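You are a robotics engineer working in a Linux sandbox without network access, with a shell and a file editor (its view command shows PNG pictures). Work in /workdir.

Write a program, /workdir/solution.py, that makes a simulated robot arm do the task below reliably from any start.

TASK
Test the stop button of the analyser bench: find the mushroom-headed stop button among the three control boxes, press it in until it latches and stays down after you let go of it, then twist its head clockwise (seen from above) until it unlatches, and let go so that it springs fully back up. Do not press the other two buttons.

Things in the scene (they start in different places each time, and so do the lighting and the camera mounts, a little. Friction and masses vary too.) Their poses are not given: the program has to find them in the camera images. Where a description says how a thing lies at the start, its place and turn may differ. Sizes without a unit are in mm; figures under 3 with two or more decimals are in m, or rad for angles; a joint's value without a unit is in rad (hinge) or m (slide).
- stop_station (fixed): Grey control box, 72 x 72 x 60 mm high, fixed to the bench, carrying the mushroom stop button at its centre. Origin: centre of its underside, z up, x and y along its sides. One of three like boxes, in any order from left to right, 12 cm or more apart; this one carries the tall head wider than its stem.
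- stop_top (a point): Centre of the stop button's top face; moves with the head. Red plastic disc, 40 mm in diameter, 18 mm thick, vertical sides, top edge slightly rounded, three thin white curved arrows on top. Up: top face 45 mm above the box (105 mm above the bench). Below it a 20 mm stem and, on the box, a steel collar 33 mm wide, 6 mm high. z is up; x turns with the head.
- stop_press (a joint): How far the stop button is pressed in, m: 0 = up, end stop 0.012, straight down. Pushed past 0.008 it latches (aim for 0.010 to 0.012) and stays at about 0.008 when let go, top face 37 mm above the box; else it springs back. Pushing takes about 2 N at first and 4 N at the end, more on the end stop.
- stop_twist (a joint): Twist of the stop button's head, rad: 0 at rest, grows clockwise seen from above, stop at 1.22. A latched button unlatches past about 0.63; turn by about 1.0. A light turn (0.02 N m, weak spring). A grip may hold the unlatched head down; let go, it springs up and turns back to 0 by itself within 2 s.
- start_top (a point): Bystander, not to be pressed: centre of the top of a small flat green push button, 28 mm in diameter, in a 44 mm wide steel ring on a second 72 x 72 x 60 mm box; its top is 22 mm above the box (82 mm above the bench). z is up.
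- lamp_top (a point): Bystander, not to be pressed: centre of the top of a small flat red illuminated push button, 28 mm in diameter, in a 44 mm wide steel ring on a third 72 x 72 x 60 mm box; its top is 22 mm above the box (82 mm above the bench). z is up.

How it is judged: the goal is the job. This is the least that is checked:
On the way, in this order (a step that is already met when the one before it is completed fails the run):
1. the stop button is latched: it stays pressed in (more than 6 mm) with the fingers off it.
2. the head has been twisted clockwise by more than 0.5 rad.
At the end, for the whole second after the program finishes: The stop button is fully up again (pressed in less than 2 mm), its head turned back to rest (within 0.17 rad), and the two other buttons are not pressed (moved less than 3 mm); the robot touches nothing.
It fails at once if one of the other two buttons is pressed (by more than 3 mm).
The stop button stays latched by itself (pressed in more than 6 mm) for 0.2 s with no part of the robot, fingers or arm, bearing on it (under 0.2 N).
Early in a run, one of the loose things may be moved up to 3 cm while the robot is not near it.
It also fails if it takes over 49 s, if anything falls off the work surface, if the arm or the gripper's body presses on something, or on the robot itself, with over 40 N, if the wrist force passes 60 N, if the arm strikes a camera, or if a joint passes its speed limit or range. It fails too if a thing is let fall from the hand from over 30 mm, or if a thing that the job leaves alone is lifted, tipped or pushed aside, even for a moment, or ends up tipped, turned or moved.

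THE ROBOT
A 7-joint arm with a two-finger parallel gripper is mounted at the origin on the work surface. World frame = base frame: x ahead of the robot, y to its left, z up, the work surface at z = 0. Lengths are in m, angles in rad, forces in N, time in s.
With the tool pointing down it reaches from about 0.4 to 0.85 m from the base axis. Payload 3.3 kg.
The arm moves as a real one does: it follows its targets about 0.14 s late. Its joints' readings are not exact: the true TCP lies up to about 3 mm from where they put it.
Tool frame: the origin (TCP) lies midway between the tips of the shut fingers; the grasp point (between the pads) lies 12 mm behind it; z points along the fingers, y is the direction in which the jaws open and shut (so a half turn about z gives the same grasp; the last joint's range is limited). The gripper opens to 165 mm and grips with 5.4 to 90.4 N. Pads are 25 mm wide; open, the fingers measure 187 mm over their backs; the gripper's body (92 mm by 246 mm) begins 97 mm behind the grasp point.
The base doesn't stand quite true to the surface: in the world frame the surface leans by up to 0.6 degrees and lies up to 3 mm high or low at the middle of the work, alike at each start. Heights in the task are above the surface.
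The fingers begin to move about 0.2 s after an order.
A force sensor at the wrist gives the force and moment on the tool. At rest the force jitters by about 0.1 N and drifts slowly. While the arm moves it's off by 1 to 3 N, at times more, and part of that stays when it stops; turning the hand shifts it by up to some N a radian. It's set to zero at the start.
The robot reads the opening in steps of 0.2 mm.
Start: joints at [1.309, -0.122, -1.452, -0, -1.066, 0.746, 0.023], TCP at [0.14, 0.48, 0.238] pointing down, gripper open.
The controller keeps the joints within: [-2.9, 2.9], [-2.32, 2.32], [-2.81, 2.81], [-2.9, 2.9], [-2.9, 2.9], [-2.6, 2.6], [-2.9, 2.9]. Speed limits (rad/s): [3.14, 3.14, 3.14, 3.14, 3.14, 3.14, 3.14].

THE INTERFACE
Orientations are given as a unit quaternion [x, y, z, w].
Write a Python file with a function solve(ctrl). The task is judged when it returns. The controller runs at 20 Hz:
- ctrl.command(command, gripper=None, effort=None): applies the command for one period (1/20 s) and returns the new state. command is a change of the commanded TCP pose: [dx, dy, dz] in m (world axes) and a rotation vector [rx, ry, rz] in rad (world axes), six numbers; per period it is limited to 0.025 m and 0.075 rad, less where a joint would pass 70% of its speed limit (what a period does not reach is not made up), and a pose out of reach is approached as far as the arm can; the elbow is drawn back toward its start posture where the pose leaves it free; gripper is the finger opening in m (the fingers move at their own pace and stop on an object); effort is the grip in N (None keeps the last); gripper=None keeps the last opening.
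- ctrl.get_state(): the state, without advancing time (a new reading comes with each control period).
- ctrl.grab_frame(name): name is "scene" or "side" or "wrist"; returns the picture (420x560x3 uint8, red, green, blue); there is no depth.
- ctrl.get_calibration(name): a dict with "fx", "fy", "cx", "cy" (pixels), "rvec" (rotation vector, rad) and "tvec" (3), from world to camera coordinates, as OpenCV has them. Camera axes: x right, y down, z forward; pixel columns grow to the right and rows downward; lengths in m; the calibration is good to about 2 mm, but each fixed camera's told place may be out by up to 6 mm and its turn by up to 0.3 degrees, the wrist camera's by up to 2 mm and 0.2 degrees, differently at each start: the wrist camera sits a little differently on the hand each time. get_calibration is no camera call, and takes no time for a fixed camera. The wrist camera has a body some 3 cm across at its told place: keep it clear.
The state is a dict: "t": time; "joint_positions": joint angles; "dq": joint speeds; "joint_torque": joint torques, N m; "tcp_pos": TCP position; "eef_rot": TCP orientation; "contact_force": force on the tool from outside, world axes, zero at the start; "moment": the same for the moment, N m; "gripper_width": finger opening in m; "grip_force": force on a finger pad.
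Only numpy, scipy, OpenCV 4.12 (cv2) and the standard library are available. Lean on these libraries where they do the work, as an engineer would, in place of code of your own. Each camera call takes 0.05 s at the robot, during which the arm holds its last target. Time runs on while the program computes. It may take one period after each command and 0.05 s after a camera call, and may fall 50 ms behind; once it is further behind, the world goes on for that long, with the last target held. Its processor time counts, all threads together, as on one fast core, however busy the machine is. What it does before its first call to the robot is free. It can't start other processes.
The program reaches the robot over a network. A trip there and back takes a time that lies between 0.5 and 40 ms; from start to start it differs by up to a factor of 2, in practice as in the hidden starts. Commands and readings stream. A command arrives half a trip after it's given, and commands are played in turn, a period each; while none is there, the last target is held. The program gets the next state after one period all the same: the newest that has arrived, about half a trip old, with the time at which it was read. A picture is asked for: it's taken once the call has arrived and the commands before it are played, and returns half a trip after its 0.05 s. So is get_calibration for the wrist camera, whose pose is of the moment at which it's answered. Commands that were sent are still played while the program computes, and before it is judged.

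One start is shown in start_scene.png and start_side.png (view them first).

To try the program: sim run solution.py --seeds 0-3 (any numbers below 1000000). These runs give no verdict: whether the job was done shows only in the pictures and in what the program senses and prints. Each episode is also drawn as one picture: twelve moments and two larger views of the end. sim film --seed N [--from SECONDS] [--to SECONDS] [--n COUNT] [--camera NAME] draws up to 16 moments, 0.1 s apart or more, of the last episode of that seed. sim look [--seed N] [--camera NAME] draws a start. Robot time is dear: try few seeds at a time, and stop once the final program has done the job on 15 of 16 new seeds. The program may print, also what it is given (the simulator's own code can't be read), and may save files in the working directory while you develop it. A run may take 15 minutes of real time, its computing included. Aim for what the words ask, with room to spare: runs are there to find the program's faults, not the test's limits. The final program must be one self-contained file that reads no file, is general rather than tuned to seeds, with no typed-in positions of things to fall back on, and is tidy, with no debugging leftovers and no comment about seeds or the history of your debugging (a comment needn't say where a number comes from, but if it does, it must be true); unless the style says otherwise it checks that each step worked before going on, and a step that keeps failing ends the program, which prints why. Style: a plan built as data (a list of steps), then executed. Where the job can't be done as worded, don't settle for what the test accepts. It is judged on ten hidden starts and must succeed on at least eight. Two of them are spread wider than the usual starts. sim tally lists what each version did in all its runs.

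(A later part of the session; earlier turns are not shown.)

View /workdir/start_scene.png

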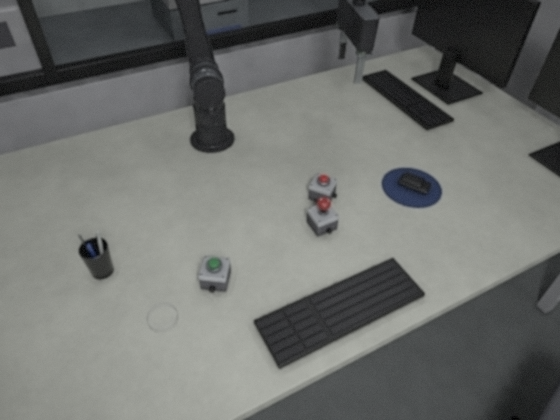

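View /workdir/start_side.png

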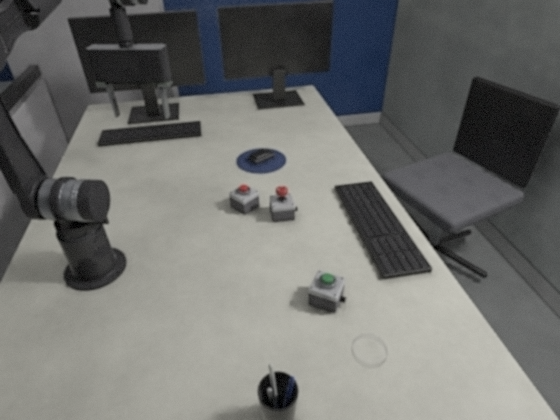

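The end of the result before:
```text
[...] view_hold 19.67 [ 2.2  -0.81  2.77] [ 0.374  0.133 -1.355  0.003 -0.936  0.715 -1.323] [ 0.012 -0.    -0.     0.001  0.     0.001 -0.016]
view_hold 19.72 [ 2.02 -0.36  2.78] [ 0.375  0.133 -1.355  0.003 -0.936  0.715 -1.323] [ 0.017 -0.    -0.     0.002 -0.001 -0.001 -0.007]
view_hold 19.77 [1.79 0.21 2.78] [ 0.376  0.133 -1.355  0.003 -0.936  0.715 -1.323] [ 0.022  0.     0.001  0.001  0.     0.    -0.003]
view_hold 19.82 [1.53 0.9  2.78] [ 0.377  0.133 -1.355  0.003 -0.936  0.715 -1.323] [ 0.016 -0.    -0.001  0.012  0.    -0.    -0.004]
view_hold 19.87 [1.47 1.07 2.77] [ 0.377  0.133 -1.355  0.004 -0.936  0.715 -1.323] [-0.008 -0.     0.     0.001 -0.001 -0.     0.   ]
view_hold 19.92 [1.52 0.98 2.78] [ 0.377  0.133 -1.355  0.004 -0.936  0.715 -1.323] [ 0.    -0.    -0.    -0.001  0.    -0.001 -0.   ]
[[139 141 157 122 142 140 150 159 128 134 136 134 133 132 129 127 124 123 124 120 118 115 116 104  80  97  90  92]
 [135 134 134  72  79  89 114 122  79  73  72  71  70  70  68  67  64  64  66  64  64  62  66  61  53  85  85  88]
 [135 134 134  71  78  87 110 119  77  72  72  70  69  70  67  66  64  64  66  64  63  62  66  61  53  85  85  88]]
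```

```bash
cd /workdir; cat > solution.py <<'E'
"""Test the bench's stop button: find it, latch it, twist it free, let it spring back.

The fixed cameras list the red things on the bench and the wrist camera picks out the one
with the height and width of the mushroom head. The head is pressed to its end stop by feel
and twisted with a grip that yields to side forces. Each result is checked with the hand off
the button, against a wrist picture taken before it was touched. The steps are in PLAN.
"""
from collections import namedtuple

import cv2
import numpy as np
from scipy.spatial.transform import Rotation

# The button (m, rad).
HEAD_WIDTH = 0.040
HEAD_THICKNESS = 0.018
HEAD_CENTRE_Z = 0.105 - HEAD_THICKNESS / 2
TRAVEL = 0.012
LATCHED_DEPTH = 0.008
TWIST = 1.0

# The motions (m, rad, s, N).
PERIOD = 0.05
MEAN_SPEED = 0.25
MEAN_TURN_RATE = 0.85
PRESS_SPEED = 0.007
CLEAR_Z = 0.20                  # TCP height for travelling and looking
NEAR_VIEW = (-0.04, 0.05)       # the head's x, y in the tool frame: clear of the camera bracket
SLANT_VIEW = (-0.04, 0.19)      # the same, far enough aside to show the head's height
OPENING = 0.075
GRIP_DEPTH = 0.015              # fingertips below the head's top face
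CENTRING_EFFORT = 6.0
GRIP_EFFORT = 20.0
END_STOP_FORCE = 7.5
BUMP_FORCE = 25.0
YIELD_GAIN = 0.04e-3            # m per period and N of side force
LAST_TRY_TIME = 38.0            # a try begun later might not end in the time allowed

UP = np.array([0.0, 0.0, 1.0])

Blob = namedtuple("Blob", "pixel width")
Step = namedtuple("Step", "name actions check tries")


class StepFailed(Exception):
    """A step did not do what it should; the message says why."""


def require(condition, reason):
    if not condition:
        raise StepFailed(reason)


def ease(duration):
    """Progress from 0 to 1, one value per period, starting and ending gently."""
    periods = int(np.ceil(duration / PERIOD))
    return 0.5 - 0.5 * np.cos(np.linspace(0.0, np.pi, periods + 1))


def cylindrical(point):
    return np.array([np.hypot(point[0], point[1]), np.arctan2(point[1], point[0]), point[2]])


def hand_down_at(point):
    """The tool pointing down with its x toward the base: the last joint is near mid-range."""
    return Rotation.from_euler("xz", [np.pi, cylindrical(point)[1] + np.pi])


class View:
    """One camera picture with its geometry."""

    def __init__(self, ctrl, camera):
        self.image = ctrl.grab_frame(camera).astype(np.float32)
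        cal = ctrl.get_calibration(camera)
        rotation = Rotation.from_rotvec(cal["rvec"]).as_matrix()
        intrinsics = np.array([[cal["fx"], 0, cal["cx"]], [0, cal["fy"], cal["cy"]], [0, 0, 1]])
        self.focal = cal["fx"]
        self.matrix = intrinsics @ np.column_stack([rotation, cal["tvec"]])
        self.origin = -rotation.T @ cal["tvec"]

    def project(self, points):
        return cv2.perspectiveTransform(np.reshape(points, (-1, 1, 3)), self.matrix)[:, 0]

    def ray(self, pixel):
        return np.linalg.solve(self.matrix[:, :3], [*pixel, 1.0])

    def at_height(self, pixel, z):
        ray = self.ray(pixel)
        return self.origin + ray * (z - self.origin[2]) / ray[2]

    def height_over(self, pixel, point):
        """Height at which the pixel's ray passes the vertical through the point."""
        ray = self.ray(pixel)
        return self.origin[2] + ray[2] * ((point - self.origin)[:2] @ ray[:2]) / (ray[:2] @ ray[:2])

    def width_at(self, blob, point):
        return blob.width * (self.matrix[2] @ [*point, 1.0]) / self.focal

    def red_blobs(self):
        """Convex outlines of the red patches, the picture's median colour counting as grey."""
        grey = np.median(self.image[::6, ::6], axis=(0, 1))
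        red, green, blue = cv2.split(cv2.GaussianBlur(self.image, (0, 0), 0.7) / grey)
        mask = (red - np.maximum(green, blue) > 0.14).astype(np.uint8)
        blobs = []
        for outline in cv2.findContours(mask, cv2.RETR_EXTERNAL, cv2.CHAIN_APPROX_SIMPLE)[0]:
            hull = cv2.convexHull(outline)
            m = cv2.moments(hull)
            if m["m00"] >= 8:
                centre = np.array([m["m10"], m["m01"]]) / m["m00"]
                blobs.append(Blob(centre, min(cv2.minAreaRect(hull)[1])))
        return blobs

    def red_blob_at(self, point):
        """The widest red patch within 4 cm of the point."""
        near = [blob for blob in self.red_blobs()
                if np.linalg.norm(self.at_height(blob.pixel, point[2]) - point) < 0.04]
        require(near, "the wrist camera sees no red button at the expected place")
        return max(near, key=lambda blob: blob.width)

    def arrow_pattern(self, head_centre):
        """Third harmonic of the white round the head's top: its phase is 3 x the arrows' turn."""
        radius, angle = np.meshgrid(np.linspace(0.008, 0.017, 10), np.radians(np.arange(0, 360, 3)))
        ring = np.dstack([radius * np.cos(angle), radius * np.sin(angle), 0 * radius])
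        pixels = self.project(head_centre + UP * HEAD_THICKNESS / 2 + ring)
        pixels = pixels.reshape(*angle.shape, 2).astype(np.float32)
        white = cv2.remap(self.image[..., 1], pixels, None, cv2.INTER_LINEAR)
        return np.mean(white * np.exp(3j * angle))


class Arm:
    """Motion and force primitives."""

    def __init__(self, ctrl):
        self.ctrl = ctrl
        self.state = ctrl.get_state()

    @property
    def position(self):
        return np.array(self.state["tcp_pos"])

    @property
    def rotation(self):
        return Rotation.from_quat(self.state["eef_rot"])

    @property
    def force(self):
        return np.array(self.state["contact_force"])

    def step(self, shift=(0, 0, 0), turn=(0, 0, 0), **fingers):
        self.state = self.ctrl.command(np.r_[shift, turn], **fingers)

    def hold(self, duration):
        """Stand still; returns the mean force meanwhile."""
        forces = []
        for _ in range(round(duration / PERIOD)):
            self.step()
            forces.append(self.force)
        return np.mean(forces, axis=0)

    def settle(self):
        quiet = 0
        for _ in range(round(1.2 / PERIOD)):
            self.step()
            quiet = quiet + 1 if np.abs(self.state["dq"]).max() < 0.008 else 0
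            if quiet == 3:
                break

    def move(self, goal, rotation, tolerance=0.004):
        """From rest, swing round the base to a pose, and correct what is left over."""
        for _ in range(3):
            self.sweep(goal, rotation)
            miss = np.linalg.norm(goal - self.position)
            if miss < tolerance and (rotation * self.rotation.inv()).magnitude() < 0.03:
                return
        raise StepFailed(f"the arm does not reach {np.round(goal, 3)}")

    def sweep(self, goal, rotation):
        start, end = cylindrical(self.position), cylindrical(goal)
        turn = (rotation * self.rotation.inv()).as_rotvec()
        length = np.linalg.norm((end - start) * [1.0, max(start[0], end[0]), 1.0])
        progress = ease(max(length / MEAN_SPEED, np.linalg.norm(turn) / MEAN_TURN_RATE, 0.4))
        radius, azimuth, z = (start + np.outer(progress, end - start)).T
        path = np.column_stack([radius * np.cos(azimuth), radius * np.sin(azimuth), z])
        unloaded = self.force
        for shift, share in zip(np.diff(path, axis=0), np.diff(progress)):
            self.step(shift, share * turn)
            require(np.linalg.norm(self.force - unloaded) < BUMP_FORCE, "the hand hit something")
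        self.settle()

    def rise(self):
        self.sweep(np.r_[self.position[:2], CLEAR_Z], self.rotation)

    def set_fingers(self, opening):
        self.step(gripper=opening, effort=GRIP_EFFORT)
        for _ in range(round(2.0 / PERIOD)):
            if abs(self.state["gripper_width"] - opening) < 0.003:
                return
            self.step()
        raise StepFailed(f"the fingers do not reach an opening of {opening * 1000:.0f} mm")

    def yield_step(self, unloaded, turn=(0, 0, 0), **fingers):
        """One period in which the hand gives way to side forces."""
        load = self.force - unloaded
        require(np.linalg.norm(load) < BUMP_FORCE, "the gripped head binds")
        self.step(YIELD_GAIN * load * [1, 1, 0], turn, **fingers)

    def back_off(self):
        """Let go of anything gripped and go straight up."""
        self.settle()
        if self.state["gripper_width"] > HEAD_WIDTH / 2:
            self.step(gripper=OPENING)
            self.hold(0.6)
        self.rise()


class ButtonTest:
    """The actions and checks that the plan is made of, and what they find out."""

    def __init__(self, ctrl):
        self.ctrl = ctrl
        self.arm = Arm(ctrl)
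        self.candidates = []        # places of red things not yet looked at, likeliest first
        self.head = None            # centre of the head when it is up
        self.width = None           # its width as seen
        self.slant_view = None      # the latest picture from SLANT_VIEW
        self.rest_z = None          # height and arrow pattern of the untouched head in that view
        self.rest_arrows = None
        self.end_stop_z = None      # TCP height with the button pressed right in
        self.unloaded = None        # force reading just before gripping

    # Finding the button

    def list_candidates(self):
        """Red things within reach; both fixed cameras agree on those at the head's height."""
        places = []
        for camera in ("scene", "side"):
            view = View(self.ctrl, camera)
            seen = [(blob, view.at_height(blob.pixel, HEAD_CENTRE_Z)) for blob in view.red_blobs()]
            places.append([p for blob, p in seen if view.width_at(blob, p) < 2 * HEAD_WIDTH
                           and p[0] > 0.2 and 0.35 < cylindrical(p)[0] < 0.88])
        ranked = [(min((np.linalg.norm(p - q) for q in others), default=np.inf), p)
                  for own, others in (places, places[::-1]) for p in own]
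        for _, place in sorted(ranked, key=lambda entry: entry[0]):
            if all(np.linalg.norm(place - known) > 0.04 for known in self.candidates):
                self.candidates.append(place)

    def next_candidate(self):
        if not self.candidates:
            self.list_candidates()
        require(self.candidates, "the fixed cameras see no red button")
        self.head = self.candidates.pop(0)

    def look(self, offset):
        rotation = hand_down_at(self.head)
        self.arm.move(np.r_[self.head[:2], CLEAR_Z] - rotation.apply([*offset, 0.0]), rotation)
        return View(self.ctrl, "wrist")

    def measure_head(self):
        near_view = self.look(NEAR_VIEW)
        near = near_view.red_blob_at(self.head)
        self.head = near_view.at_height(near.pixel, HEAD_CENTRE_Z)
        self.look_slantwise()
        slant = self.slant_view.red_blob_at(self.head)
        point = cv2.triangulatePoints(near_view.matrix, self.slant_view.matrix,
                                      near.pixel, slant.pixel).ravel()
        self.head = near_view.at_height(near.pixel, point[2] / point[3])
        self.width = near_view.width_at(near, self.head)
        self.rest_z, self.rest_arrows = self.read_head()

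    def look_slantwise(self):
        self.slant_view = self.look(SLANT_VIEW)

    def read_head(self):
        """The head's height and arrow pattern in the latest slant view."""
        pixel = self.slant_view.red_blob_at(self.head).pixel
        z = self.slant_view.height_over(pixel, self.head)
        return z, self.slant_view.arrow_pattern(self.slant_view.at_height(pixel, z))

    # Working the button

    def set_fingers(self, opening):
        self.arm.set_fingers(opening)

    def rise(self):
        self.arm.rise()

    def wait(self, duration):
        self.arm.hold(duration)

    def hover(self):
        self.arm.move(self.head + UP * 0.06, hand_down_at(self.head))

    def press(self):
        """Creep down with shut fingers until the end stop pushes back."""
        arm = self.arm
        top = self.head + UP * HEAD_THICKNESS / 2
        arm.move(top + UP * 0.012, hand_down_at(top), tolerance=0.002)
        unloaded = arm.hold(0.2)
        while (arm.force - unloaded)[2] < END_STOP_FORCE:
            require(arm.position[2] > top[2] - TRAVEL - 0.012, "no end stop felt")
            require(np.linalg.norm(arm.force - unloaded) < BUMP_FORCE, "the press is blocked")
            arm.step(-UP * PRESS_SPEED * PERIOD)
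        arm.hold(0.2)
        self.end_stop_z = arm.position[2]

    def grip(self):
        """Close lightly on the latched head, let it centre the hand, then tighten."""
        arm = self.arm
        latched_top = self.end_stop_z + TRAVEL - LATCHED_DEPTH
        arm.move(np.r_[self.head[:2], latched_top - GRIP_DEPTH], hand_down_at(self.head),
                 tolerance=0.002)
        self.unloaded = arm.hold(0.2)
        for effort, duration in ((CENTRING_EFFORT, 1.3), (GRIP_EFFORT, 0.6)):
            for _ in range(round(duration / PERIOD)):
                arm.yield_step(self.unloaded, gripper=0.0, effort=effort)
        width = arm.state["gripper_width"]
        require(abs(width - HEAD_WIDTH) < 0.005, f"the fingers stopped at {width * 1000:.0f} mm")

    def twist(self, angle):
        """Turn clockwise, seen from above."""
        for share in np.r_[np.diff(ease(2.0)), np.zeros(8)]:
            self.arm.yield_step(self.unloaded, -UP * angle * share)

    # Checks

    def check_is_mushroom(self):
        require(abs(self.head[2] - HEAD_CENTRE_Z) < 0.012 and abs(self.width - HEAD_WIDTH) < 0.006,
                f"not the mushroom head: {self.width * 1000:.0f} mm wide, "
                f"centre {self.head[2] * 1000:.0f} mm high")
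        return f"head {self.width * 1000:.0f} mm wide, centre at {np.round(self.head, 3)}"

    def check_latched(self):
        depth = self.rest_z - self.read_head()[0]
        report = f"the head is {depth * 1000:.1f} mm down"
        require(depth > LATCHED_DEPTH / 2, report)
        return report

    def check_up(self):
        depth = self.rest_z - self.read_head()[0]
        report = f"the head is {depth * 1000:.1f} mm down"
        require(depth < LATCHED_DEPTH / 2, report)
        return report

    def check_turned_back(self):
        turn = np.angle(self.rest_arrows / self.read_head()[1]) / 3
        report = f"the arrows are {turn:.2f} rad from rest"
        require(abs(turn) < 0.17, report)
        return report


PLAN = [
    Step("find the stop button",
         actions=[(ButtonTest.next_candidate,),
                  (ButtonTest.measure_head,)],
         check=ButtonTest.check_is_mushroom, tries=4),
    Step("press it until it latches",
         actions=[(ButtonTest.set_fingers, 0.0),
                  (ButtonTest.hover,),
                  (ButtonTest.press,),
                  (ButtonTest.rise,),
                  (ButtonTest.look_slantwise,)],
         check=ButtonTest.check_latched, tries=2),
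    Step("twist it free and let go",
         actions=[(ButtonTest.set_fingers, OPENING),
                  (ButtonTest.hover,),
                  (ButtonTest.grip,),
                  (ButtonTest.twist, TWIST),
                  (ButtonTest.set_fingers, OPENING),
                  (ButtonTest.rise,),
                  (ButtonTest.look_slantwise,)],
         check=ButtonTest.check_up, tries=2),
    Step("let it turn back to rest",
         actions=[(ButtonTest.wait, 0.5),
                  (ButtonTest.look_slantwise,)],
         check=ButtonTest.check_turned_back, tries=2),
]


def run_step(test, step):
    """Do a step's actions and its check, again if need be; says whether it worked."""
    for _ in range(step.tries):
        try:
            for action, *arguments in step.actions:
                action(test, *arguments)
            print(f"{step.name}: done, {step.check(test)}")
            return True
        except StepFailed as failure:
            print(f"{step.name}: failed, {failure}")
        try:
            test.arm.back_off()
            require(test.arm.state["t"] < LAST_TRY_TIME, "no time for another try")
        except StepFailed as failure:
            print(f"{step.name}: cannot try again, {failure}")
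            break
    return False


def solve(ctrl):
    test = ButtonTest(ctrl)
    for step in PLAN:
        if not run_step(test, step):
            print(f"Stopped: could not {step.name}.")
            return
    print("The stop button latched, unlatched and came back to rest.")
E
cat > dev/wrap.py <<'E'

_solve=solve
def solve(ctrl):
    import pickle,time,sys
    log=[];fr=[]
    class P:
        def get_state(s): return ctrl.get_state()
        def command(s,c,**k):
            st=ctrl.command(c,**k); f=sys._getframe(); tags=[]
            while f: tags.append(f.f_code.co_name); f=f.f_back
            log.append(dict(st,c=c,tags=tags[2:7])); return st
        def grab_frame(s,n):
            s.im=ctrl.grab_frame(n); return s.im
        def get_calibration(s,n):
            c=ctrl.get_calibration(n); fr.append((n,s.im,c,len(log))); return c
    try: _solve(P())
    finally:
        name='dev/r_%d.pkl'%int(time.time()*1000); print(name); pickle.dump((log,fr),open(name,'wb'))
E
cat solution.py dev/wrap.py > dev/logged.py; sim run dev/logged.py --seeds 2-3
```

```text
seed 2: ran (27.62 s)
  peaks (forces smoothed over 0.04 s; joint_speed as a share of its limit): {'wrist_N': 10.7, 'joint_speed': 0.56}
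  printed:
    find the stop button: done, head 40 mm wide, centre at [0.533 0.063 0.099]
    press it until it latches: done, the head is 8.5 mm down
    twist it free and let go: done, the head is 0.3 mm down
    let it turn back to rest: done, the arrows are 0.01 rad from rest
    The stop button latched, unlatched and came back to rest.
    dev/r_1799213957190.pkl
seed 3: ran (27.37 s)
  peaks (forces smoothed over 0.04 s; joint_speed as a share of its limit): {'wrist_N': 10.71, 'joint_speed': 0.54}
  printed:
    find the stop button: done, head 40 mm wide, centre at [0.558 0.153 0.1  ]
    press it until it latches: done, the head is 7.7 mm down
    twist it free and let go: done, the head is -0.3 mm down
    let it turn back to rest: done, the arrows are 0.01 rad from rest
    The stop button latched, unlatched and came back to rest.
    dev/r_1799213957057.pkl
seed 2 drawn, picture: /workdir/pics/film_5_2.png
seed 3 drawn, picture: /workdir/pics/film_5_3.png
2 run
```

```bash
cd /workdir; cat > dev/a4.py <<'E'
import pickle,sys,cv2,numpy as np
from scipy.spatial.transform import Rotation as R
np.set_printoptions(precision=2,suppress=True,linewidth=200)
log,fr=pickle.load(open(sys.argv[1],'rb'))
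w=[f[1] for f in fr if f[0]=='wrist']
cv2.imwrite('dev/o.png',np.vstack([np.hstack(w[:2]),np.hstack(w[2:4])])[...,::-1])
last=None
for i,l in enumerate(log):
    tg=l['tags']; key=[t for t in tg if t not in('run_step','solve')]
    if key!=last or ('yield_step' in tg and i%2==0): print(round(l['t'],2),key,l['tcp_pos']*1e3,round(R.from_quat(l['eef_rot']).as_euler('xyz')[2],2),l['contact_force'],round(l['moment'][2],3),round(l['gripper_width']*1e3,1),round(l['grip_force'],1))
    last=key
E
python3 dev/a4.py dev/r_1799213957190.pkl; sim film --seed 2 --from 12 --to 25 --n 16 --camera side
```

View /workdir/dev/o.png

View /workdir/pics/film_5_2.png

```text
0.15 ['sweep', 'move', 'look', 'measure_head'] [138.66 479.64 235.86] -1.85 [-0.1  -0.19 -0.01] -0.005 165.3 0.0
2.7 ['settle', 'sweep', 'move', 'look', 'measure_head'] [497.23  16.58 202.97] -3.01 [-0.46 -1.29  0.15] -0.001 165.3 0.0
3.66 ['sweep', 'move', 'look', 'look_slantwise', 'measure_head'] [497.45  15.55 202.66] -3.01 [-0.28 -0.32  0.  ] -0.001 165.3 0.0
4.31 ['settle', 'sweep', 'move', 'look', 'look_slantwise'] [ 515.6  -125.66  199.16] -3.03 [-0.02 -3.08 -0.16] 0.005 165.3 0.0
5.06 ['set_fingers', 'set_fingers'] [ 515.73 -129.63  199.92] -3.02 [-0.15 -0.33 -0.09] -0.001 165.3 0.0
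5.96 ['sweep', 'move', 'hover'] [ 515.59 -129.81  199.94] -3.02 [-0.27 -0.5   0.09] 0.004 0.8 0.0
6.76 ['settle', 'sweep', 'move', 'hover'] [534.99  55.83 162.25] -3.02 [ 0.3   1.98 -0.46] 0.002 0.5 0.0
7.21 ['sweep', 'move', 'press'] [533.13  61.91 158.9 ] -3.03 [-0.48 -0.34  0.28] 0.009 0.5 0.0
7.61 ['settle', 'sweep', 'move', 'press'] [532.24  61.56 123.92] -3.03 [-0.08 -0.61 -0.72] 0.009 0.5 0.0
8.11 ['hold', 'press'] [533.45  61.72 119.28] -3.03 [-0.36 -0.43  0.02] -0.002 0.5 0.0
8.31 ['press', 'main'] [533.32  61.7  119.13] -3.03 [-0.36 -0.35 -0.11] -0.001 0.5 0.0
11.91 ['hold', 'press'] [533.01  62.09  95.59] -3.03 [-1.1   0.3   9.53] -0.001 0.5 4.7
12.11 ['sweep', 'rise', 'rise'] [533.04  62.1   95.57] -3.03 [-1.47  0.22 10.72] 0.006 0.5 5.3
12.56 ['settle', 'sweep', 'rise', 'rise'] [534.96  62.32 182.73] -3.03 [ 0.34 -0.59  3.14] 0.0 0.5 0.0
13.16 ['sweep', 'move', 'look', 'look_slantwise'] [532.83  62.04 198.04] -3.03 [-0.4  -0.44 -0.11] 0.013 0.5 0.0
13.96 ['settle', 'sweep', 'move', 'look', 'look_slantwise'] [ 518.87 -125.49  203.12] -3.03 [-0.83 -2.29  0.39] -0.005 0.5 0.0
14.71 ['set_fingers', 'set_fingers'] [ 516.04 -129.64  200.7 ] -3.02 [-0.1  -0.22 -0.1 ] -0.009 0.5 0.0
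15.26 ['sweep', 'move', 'hover'] [ 515.85 -130.66  200.68] -3.02 [-0.51 -0.22 -0.02] -0.001 74.1 0.0
16.11 ['settle', 'sweep', 'move', 'hover'] [534.38  56.46 161.49] -3.02 [-1.22  1.57 -0.43] 0.017 74.9 0.0
16.56 ['sweep', 'move', 'grip'] [533.65  62.36 158.79] -3.03 [-0.2  -0.46  0.21] -0.004 74.9 0.0
16.96 ['settle', 'sweep', 'move', 'grip'] [531.89  61.98  93.65] -3.03 [-0.06  0.04 -2.75] 0.002 74.9 0.0
17.46 ['hold', 'grip'] [533.81  62.62  84.43] -3.02 [-0.36 -0.41 -0.25] 0.007 74.9 0.0
17.66 ['yield_step', 'grip'] [533.29  62.56  84.26] -3.02 [-0.4  -0.5  -0.18] 0.008 74.9 0.0
17.71 ['yield_step', 'grip'] [533.17  62.55  84.23] -3.02 [-0.2  -0.73 -0.17] 0.004 74.9 0.0
17.81 ['yield_step', 'grip'] [533.01  62.53  84.2 ] -3.02 [-0.35 -0.34 -0.04] 0.012 74.9 0.0
17.91 ['yield_step', 'grip'] [532.9   62.51  84.18] -3.02 [-0.48 -0.4   0.11] 0.004 58.5 0.0
18.01 ['yield_step', 'grip'] [532.79  62.88  84.19] -3.03 [-0.25 -1.07  0.66] -0.003 39.5 5.9
18.11 ['yield_step', 'grip'] [532.79  62.85  84.19] -3.02 [-0.3  -0.09  1.4 ] -0.013 39.5 6.0
18.21 ['yield_step', 'grip'] [532.78  62.86  84.19] -3.02 [-0.31 -0.3   1.39] -0.0 39.5 6.0
18.31 ['yield_step', 'grip'] [532.78  62.86  84.19] -3.02 [-0.18 -0.11  1.5 ] -0.004 39.5 6.0
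18.41 ['yield_step', 'grip'] [532.78  62.86  84.19] -3.02 [-0.1  -0.08  1.57] 0.012 39.5 6.0
18.51 ['yield_step', 'grip'] [532.78  62.86  84.19] -3.02 [-0.26 -0.14  1.19] -0.01 39.5 6.0
18.61 ['yield_step', 'grip'] [532.78  62.86  84.19] -3.02 [-0.24 -0.19  1.3 ] -0.009 39.5 6.0
18.71 ['yield_step', 'grip'] [532.78  62.86  84.19] -3.02 [-0.11 -0.05  1.24] -0.0 39.5 6.0
18.81 ['yield_step', 'grip'] [532.78  62.86  84.2 ] -3.02 [-0.16 -0.23  1.15] 0.013 39.5 6.0
18.91 ['yield_step', 'grip'] [532.78  62.86  84.2 ] -3.02 [-0.15 -0.27  0.96] -0.006 39.5 6.0
19.01 ['yield_step', 'grip'] [532.78  62.86  84.21] -3.03 [-0.18 -0.19  1.03] 0.01 39.2 20.0
19.11 ['yield_step', 'grip'] [532.78  62.86  84.21] -3.03 [-0.02 -0.14  0.98] 0.009 39.2 20.0
19.21 ['yield_step', 'grip'] [532.78  62.86  84.21] -3.03 [-0.2  -0.04  0.97] -0.009 39.2 20.0
19.31 ['yield_step', 'grip'] [532.78  62.86  84.21] -3.03 [-0.15 -0.15  0.86] 0.005 39.2 20.0
19.41 ['yield_step', 'grip'] [532.78  62.86  84.21] -3.03 [-0.22 -0.21  0.74] -0.003 39.2 20.0
19.51 ['yield_step', 'grip'] [532.78  62.86  84.21] -3.03 [-0.16 -0.09  0.8 ] 0.009 39.2 20.0
19.56 ['yield_step', 'twist'] [532.78  62.86  84.21] -3.03 [-0.18 -0.12  0.64] -0.009 39.2 20.0
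19.61 ['yield_step', 'twist'] [532.78  62.86  84.21] -3.03 [-0.2  -0.16  0.67] 0.008 39.2 20.0
19.71 ['yield_step', 'twist'] [532.78  62.86  84.22] -3.03 [-0.22 -0.47  0.78] 0.03 39.2 20.0
19.81 ['yield_step', 'twist'] [532.78  62.86  84.21] -3.05 [-0.22 -0.1   0.55] 0.033 39.2 20.0
19.91 ['yield_step', 'twist'] [532.78  62.86  84.22] -3.07 [-0.51 -0.17  0.17] 0.014 39.2 20.0
20.01 ['yield_step', 'twist'] [532.78  62.86  84.22] -3.11 [-0.48 -0.65  0.41] 0.028 39.2 20.0
20.11 ['yield_step', 'twist'] [532.78  62.87  84.22] 3.12 [-0.36 -0.07  0.4 ] 0.041 39.2 20.0
20.21 ['yield_step', 'twist'] [532.77  62.87  84.22] 3.07 [-0.23  0.31  0.34] 0.034 39.2 20.0
20.31 ['yield_step', 'twist'] [532.76  62.87  84.22] 3.0 [-0.09 -0.23  0.77] 0.037 39.2 20.0
20.41 ['yield_step', 'twist'] [532.76  62.87  84.22] 2.93 [-0.34 -0.13  0.46] 0.031 39.2 20.0
20.51 ['yield_step', 'twist'] [532.75  62.87  84.23] 2.86 [-1.02  0.12  0.5 ] 0.036 39.2 20.0
20.61 ['yield_step', 'twist'] [532.74  62.88  84.23] 2.78 [-0.42  0.69  1.3 ] 0.039 39.2 20.0
20.71 ['yield_step', 'twist'] [532.72  62.88  84.26] 2.7 [-0.03  0.66  2.  ] 0.027 39.2 20.0
20.81 ['yield_step', 'twist'] [532.71  62.88  84.36] 2.63 [-0.93  0.53  3.04] 0.032 39.2 20.0
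20.91 ['yield_step', 'twist'] [532.7   62.88  84.45] 2.55 [-0.9   0.33  3.43] 0.028 39.2 20.0
21.01 ['yield_step', 'twist'] [532.69  62.88  84.52] 2.49 [-0.2   0.76  3.49] 0.026 39.2 20.0
21.11 ['yield_step', 'twist'] [532.69  62.89  84.58] 2.42 [-0.71  0.56  3.38] 0.027 39.2 20.0
21.21 ['yield_step', 'twist'] [532.67  62.91  84.61] 2.37 [-0.88  0.15  3.35] 0.019 39.2 20.0
21.31 ['yield_step', 'twist'] [532.66  62.92  84.67] 2.33 [-0.53  0.36  3.  ] 0.014 39.2 20.0
21.41 ['yield_step', 'twist'] [532.66  62.93  84.73] 2.29 [-0.41 -0.47  2.88] 0.022 39.2 20.0
21.51 ['yield_step', 'twist'] [532.64  62.94  84.69] 2.27 [-0.27 -0.41  3.12] 0.021 39.2 20.0
21.61 ['yield_step', 'twist'] [532.64  62.95  84.55] 2.26 [-0.47 -0.57  3.  ] 0.022 39.2 20.0
21.71 ['yield_step', 'twist'] [532.63  62.96  84.46] 2.26 [-0.2  -0.76  3.31] 0.02 39.2 20.0
21.81 ['yield_step', 'twist'] [532.63  62.95  84.38] 2.26 [-0.44 -0.6   3.12] 0.029 39.2 20.0
21.91 ['yield_step', 'twist'] [532.62  62.95  84.34] 2.26 [-0.36 -0.84  3.1 ] 0.024 39.2 20.0
21.96 ['set_fingers', 'set_fingers'] [532.62  62.95  84.34] 2.26 [-0.32 -0.83  3.21] 0.018 39.2 20.0
22.36 ['sweep', 'rise', 'rise'] [531.65  64.71  83.71] 2.26 [-0.71  0.16  0.06] 0.009 74.0 0.0
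22.86 ['settle', 'sweep', 'rise', 'rise'] [534.06  65.02 188.91] 2.26 [-0.9  -0.05  2.85] -0.002 74.9 0.0
23.36 ['sweep', 'move', 'look', 'look_slantwise'] [531.93  64.12 200.67] 2.26 [-0.67  0.11  0.1 ] 0.004 74.9 0.0
24.56 ['settle', 'sweep', 'move', 'look', 'look_slantwise'] [ 518.2  -130.72  201.05] -3.05 [-0.18 -1.96  0.36] 0.035 74.9 0.0
25.27 ['hold', 'wait'] [ 516.67 -130.58  200.11] -3.02 [-0.28 -0.45 -0.11] 0.011 74.9 0.0
25.77 ['sweep', 'move', 'look', 'look_slantwise'] [ 516.6  -131.2   200.09] -3.03 [-0.32 -0.48 -0.12] -0.0 74.9 0.0
26.17 ['settle', 'sweep', 'move', 'look', 'look_slantwise'] [ 515.62 -131.07  199.96] -3.03 [-0.14 -0.69 -0.16] 0.012 74.9 0.0
picture: /workdir/pics/part_0_2.png
```

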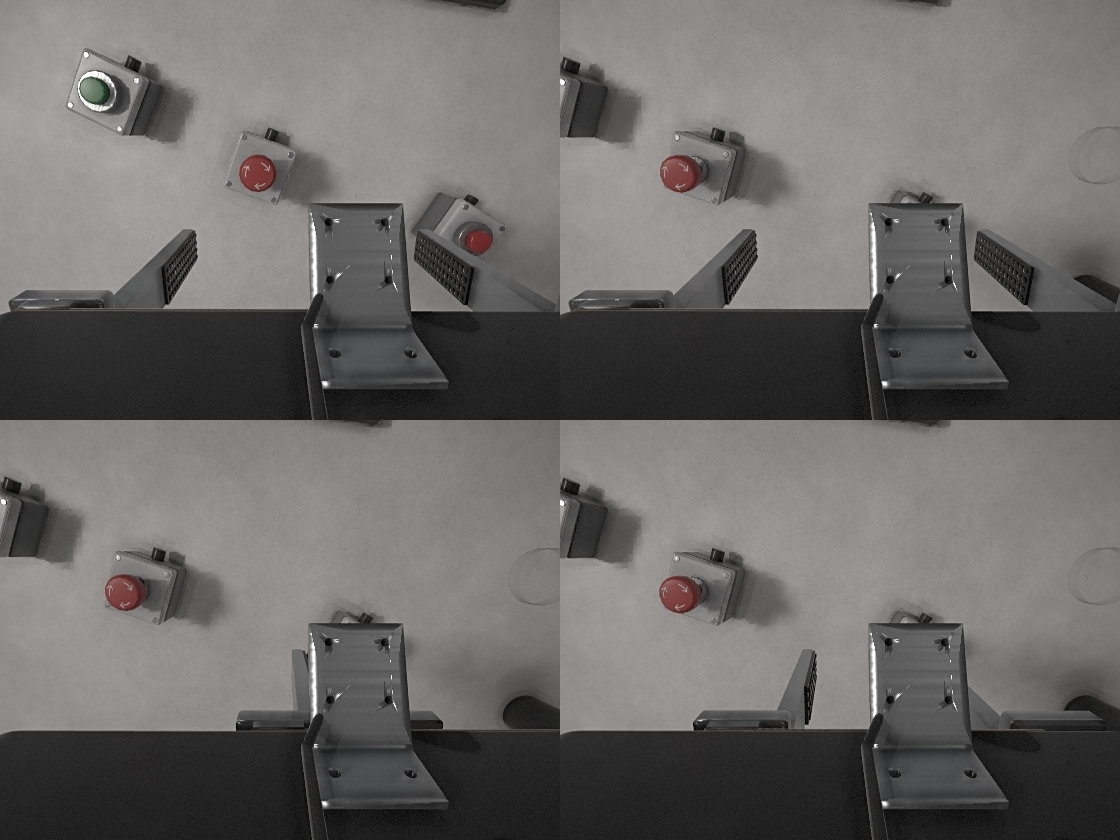

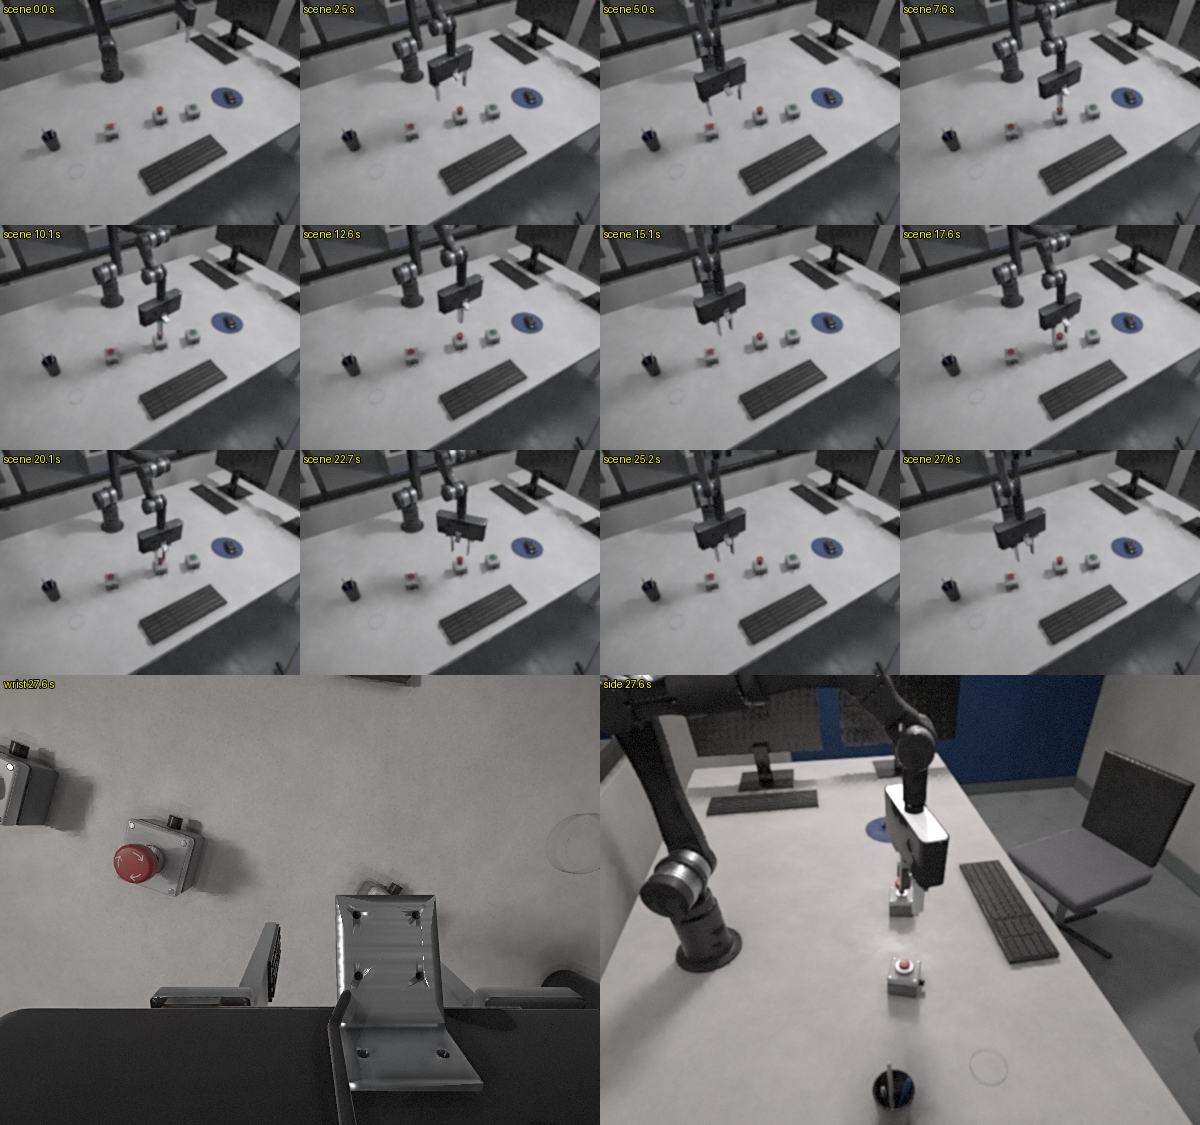

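```bash
cd /workdir; cat > dev/a5.py <<'E'
import pickle,sys,cv2,numpy as np
sys.path.insert(0,'.')
from solution import *
class C:
    def __init__(s,f): s.f=f
    def grab_frame(s,n): return s.f[1]
    def get_calibration(s,n): return s.f[2]
rows=[]
for f in ('dev/r_1799213957190.pkl','dev/r_1799213957057.pkl'):
    log,fr=pickle.load(open(f,'rb'))
    v=View(C(fr[0]),'scene'); im=fr[0][1].copy()
    g=cv2.cvtColor(im,cv2.COLOR_RGB2GRAY)[200:330,50:170]<60
    ys,xs=np.nonzero(g); b=(xs[ys>ys.max()-6].mean()+50-2,ys.max()+200-8)
    p=v.at_height(b,0); print(p)
    im=cv2.resize(im,None,fx=5,fy=5,interpolation=cv2.INTER_CUBIC)
    for z in (0,.1,.15,.2):
        ring=np.array([p+[.04*np.cos(a),.04*np.sin(a),z] for a in np.linspace(0,6.28,30)])
        cv2.polylines(im,[(v.project(ring)*5+2).astype(np.int32)],True,(255,255,0),1)
    rows.append(im[950:1550,250:850])
cv2.imwrite('dev/o.png',np.hstack(rows)[...,::-1])
E
python3 dev/a5.py
```

View /workdir/dev/o.png

```text
[ 0.40069365 -0.51281701  0.        ]
[ 0.42375971 -0.4558078   0.        ]
```

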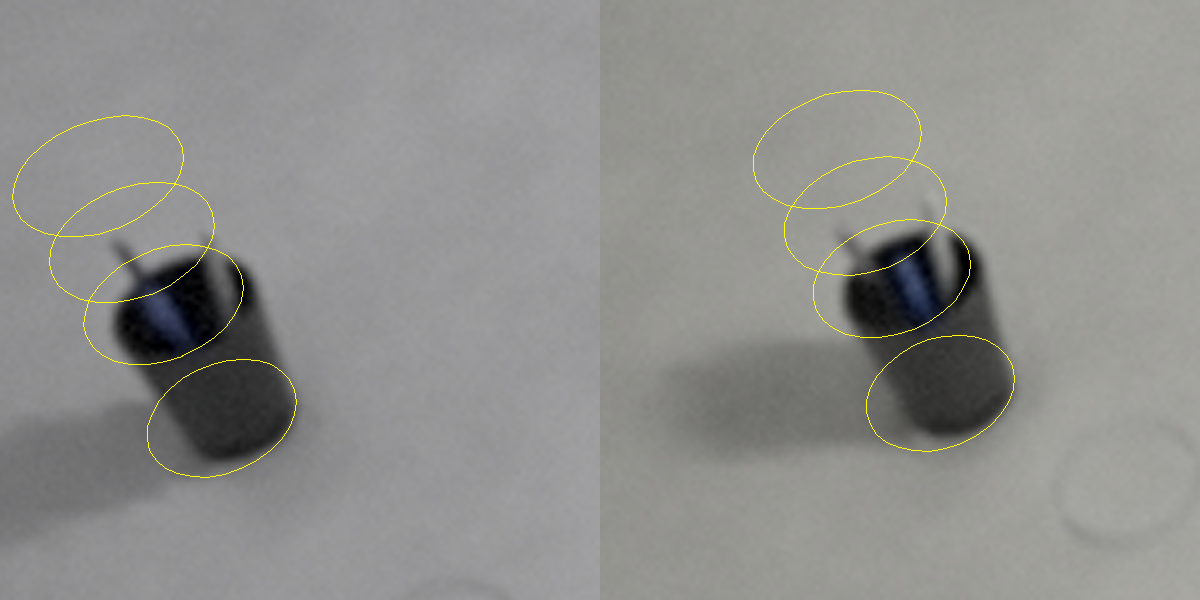

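```bash
cd /workdir; python3 - <<'E'
s=open('solution.py').read()
def rep(a,b):
    global s
    assert s.count(a)==1,a
    s=s.replace(a,b)
rep("MEAN_SPEED = 0.25\nMEAN_TURN_RATE = 0.85\n","TRAVEL_SPEED = 0.25             # speeds are means over a move\nVERTICAL_SPEED = 0.12\nTURN_RATE = 0.85\n")
rep("TRAVEL = 0.012","STROKE = 0.012")
rep("top[2] - TRAVEL - 0.012","top[2] - STROKE - HEIGHT_SLACK")
rep("self.end_stop_z + TRAVEL","self.end_stop_z + STROKE")
rep("arm.move(top + UP * 0.012,","arm.move(top + UP * HEIGHT_SLACK,")
rep("abs(self.head[2] - HEAD_CENTRE_Z) < 0.012 and abs(self.width - HEAD_WIDTH) < 0.006,\n","abs(self.head[2] - HEAD_CENTRE_Z) < HEIGHT_SLACK\n                and abs(self.width - HEAD_WIDTH) < 0.006,\n")
rep("OPENING = 0.075\n","HEIGHT_SLACK = 0.012            # allowed error in the head's height\nOPENING = 0.075\n")
rep("""        progress = ease(max(length / MEAN_SPEED, np.linalg.norm(turn) / MEAN_TURN_RATE, 0.4))
""","""        progress = ease(max(length / TRAVEL_SPEED, abs(end[2] - start[2]) / VERTICAL_SPEED,
                            np.linalg.norm(turn) / TURN_RATE, 0.4))
""")
rep("self.arm.move(self.head + UP * 0.06, hand_down_at(self.head))","self.arm.move(np.r_[self.head[:2], CLEAR_Z], hand_down_at(self.head))")
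rep("LAST_TRY_TIME = 38.0 ","LAST_TRY_TIME = 34.0 ")
rep("""    def wait(self, duration):
        self.arm.hold(duration)
""","""    def watch(self, duration):
        \"\"\"Stay at the slant view for a while, then take a new picture.\"\"\"
        self.arm.hold(duration)
        self.slant_view = View(self.ctrl, "wrist")
""")
rep("""[(ButtonTest.wait, 0.5),
                  (ButtonTest.look_slantwise,)],""","[(ButtonTest.watch, 0.3)],")
rep("check=ButtonTest.check_turned_back, tries=2","check=ButtonTest.check_turned_back, tries=3")
open('solution.py','w').write(s)
E
cat > dev/fault.py <<'E'

_lc=ButtonTest.list_candidates
def lc(self):
    _lc(self); print(np.round(self.candidates,3)); self.candidates.reverse()
    self.candidates=self.candidates[-2:]
ButtonTest.list_candidates=lc
_cm=PLAN[0].check
def cm(self):
    r=_cm(self); self.head=self.head+[0.003,-0.003,0]; self.rest_z,self.rest_arrows=self.read_head(); return r
PLAN[0]=PLAN[0]._replace(check=cm)
E
cat > dev/fault2.py <<'E'

_n=[0]
def tw(self,a):
    _n[0]+=1; ButtonTest.twist(self,0.35 if _n[0]==1 else a)
PLAN[2].actions[3]=(tw,TWIST)
E
cat solution.py dev/fault.py dev/wrap.py > dev/f1.py; cat solution.py dev/fault2.py dev/wrap.py > dev/f2.py; sim run dev/f1.py --seeds 4-4; sim run dev/f2.py --seeds 5-5
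```

```text
seed 4: ran (33.77 s)
  peaks (forces smoothed over 0.04 s; joint_speed as a share of its limit): {'wrist_N': 10.75, 'joint_speed': 0.53}
  printed:
    [[ 0.649 -0.053  0.096]
     [ 0.626 -0.215  0.096]]
    find the stop button: failed, not the mushroom head: 29 mm wide, centre 76 mm high
    find the stop button: done, head 40 mm wide, centre at [ 0.661 -0.056  0.097]
    press it until it latches: done, the head is 7.4 mm down
    twist it free and let go: done, the head is 0.0 mm down
    let it turn back to rest: done, the arrows are 0.01 rad from rest
    The stop button latched, unlatched and came back to rest.
    dev/r_1799214030943.pkl
seed 4 drawn, picture: /workdir/pics/film_6_4.png
1 run
seed 5: ran (40.82 s)
  peaks (forces smoothed over 0.04 s; joint_speed as a share of its limit): {'wrist_N': 12.06, 'joint_speed': 0.57}
  printed:
    find the stop button: done, head 40 mm wide, centre at [ 0.446 -0.198  0.096]
    press it until it latches: done, the head is 7.0 mm down
    twist it free and let go: failed, the head is 7.7 mm down
    twist it free and let go: done, the head is -0.3 mm down
    let it turn back to rest: done, the arrows are 0.00 rad from rest
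    The stop button latched, unlatched and came back to rest.
    dev/r_1799214075125.pkl
seed 5 drawn, picture: /workdir/pics/film_7_5.png
1 run
```

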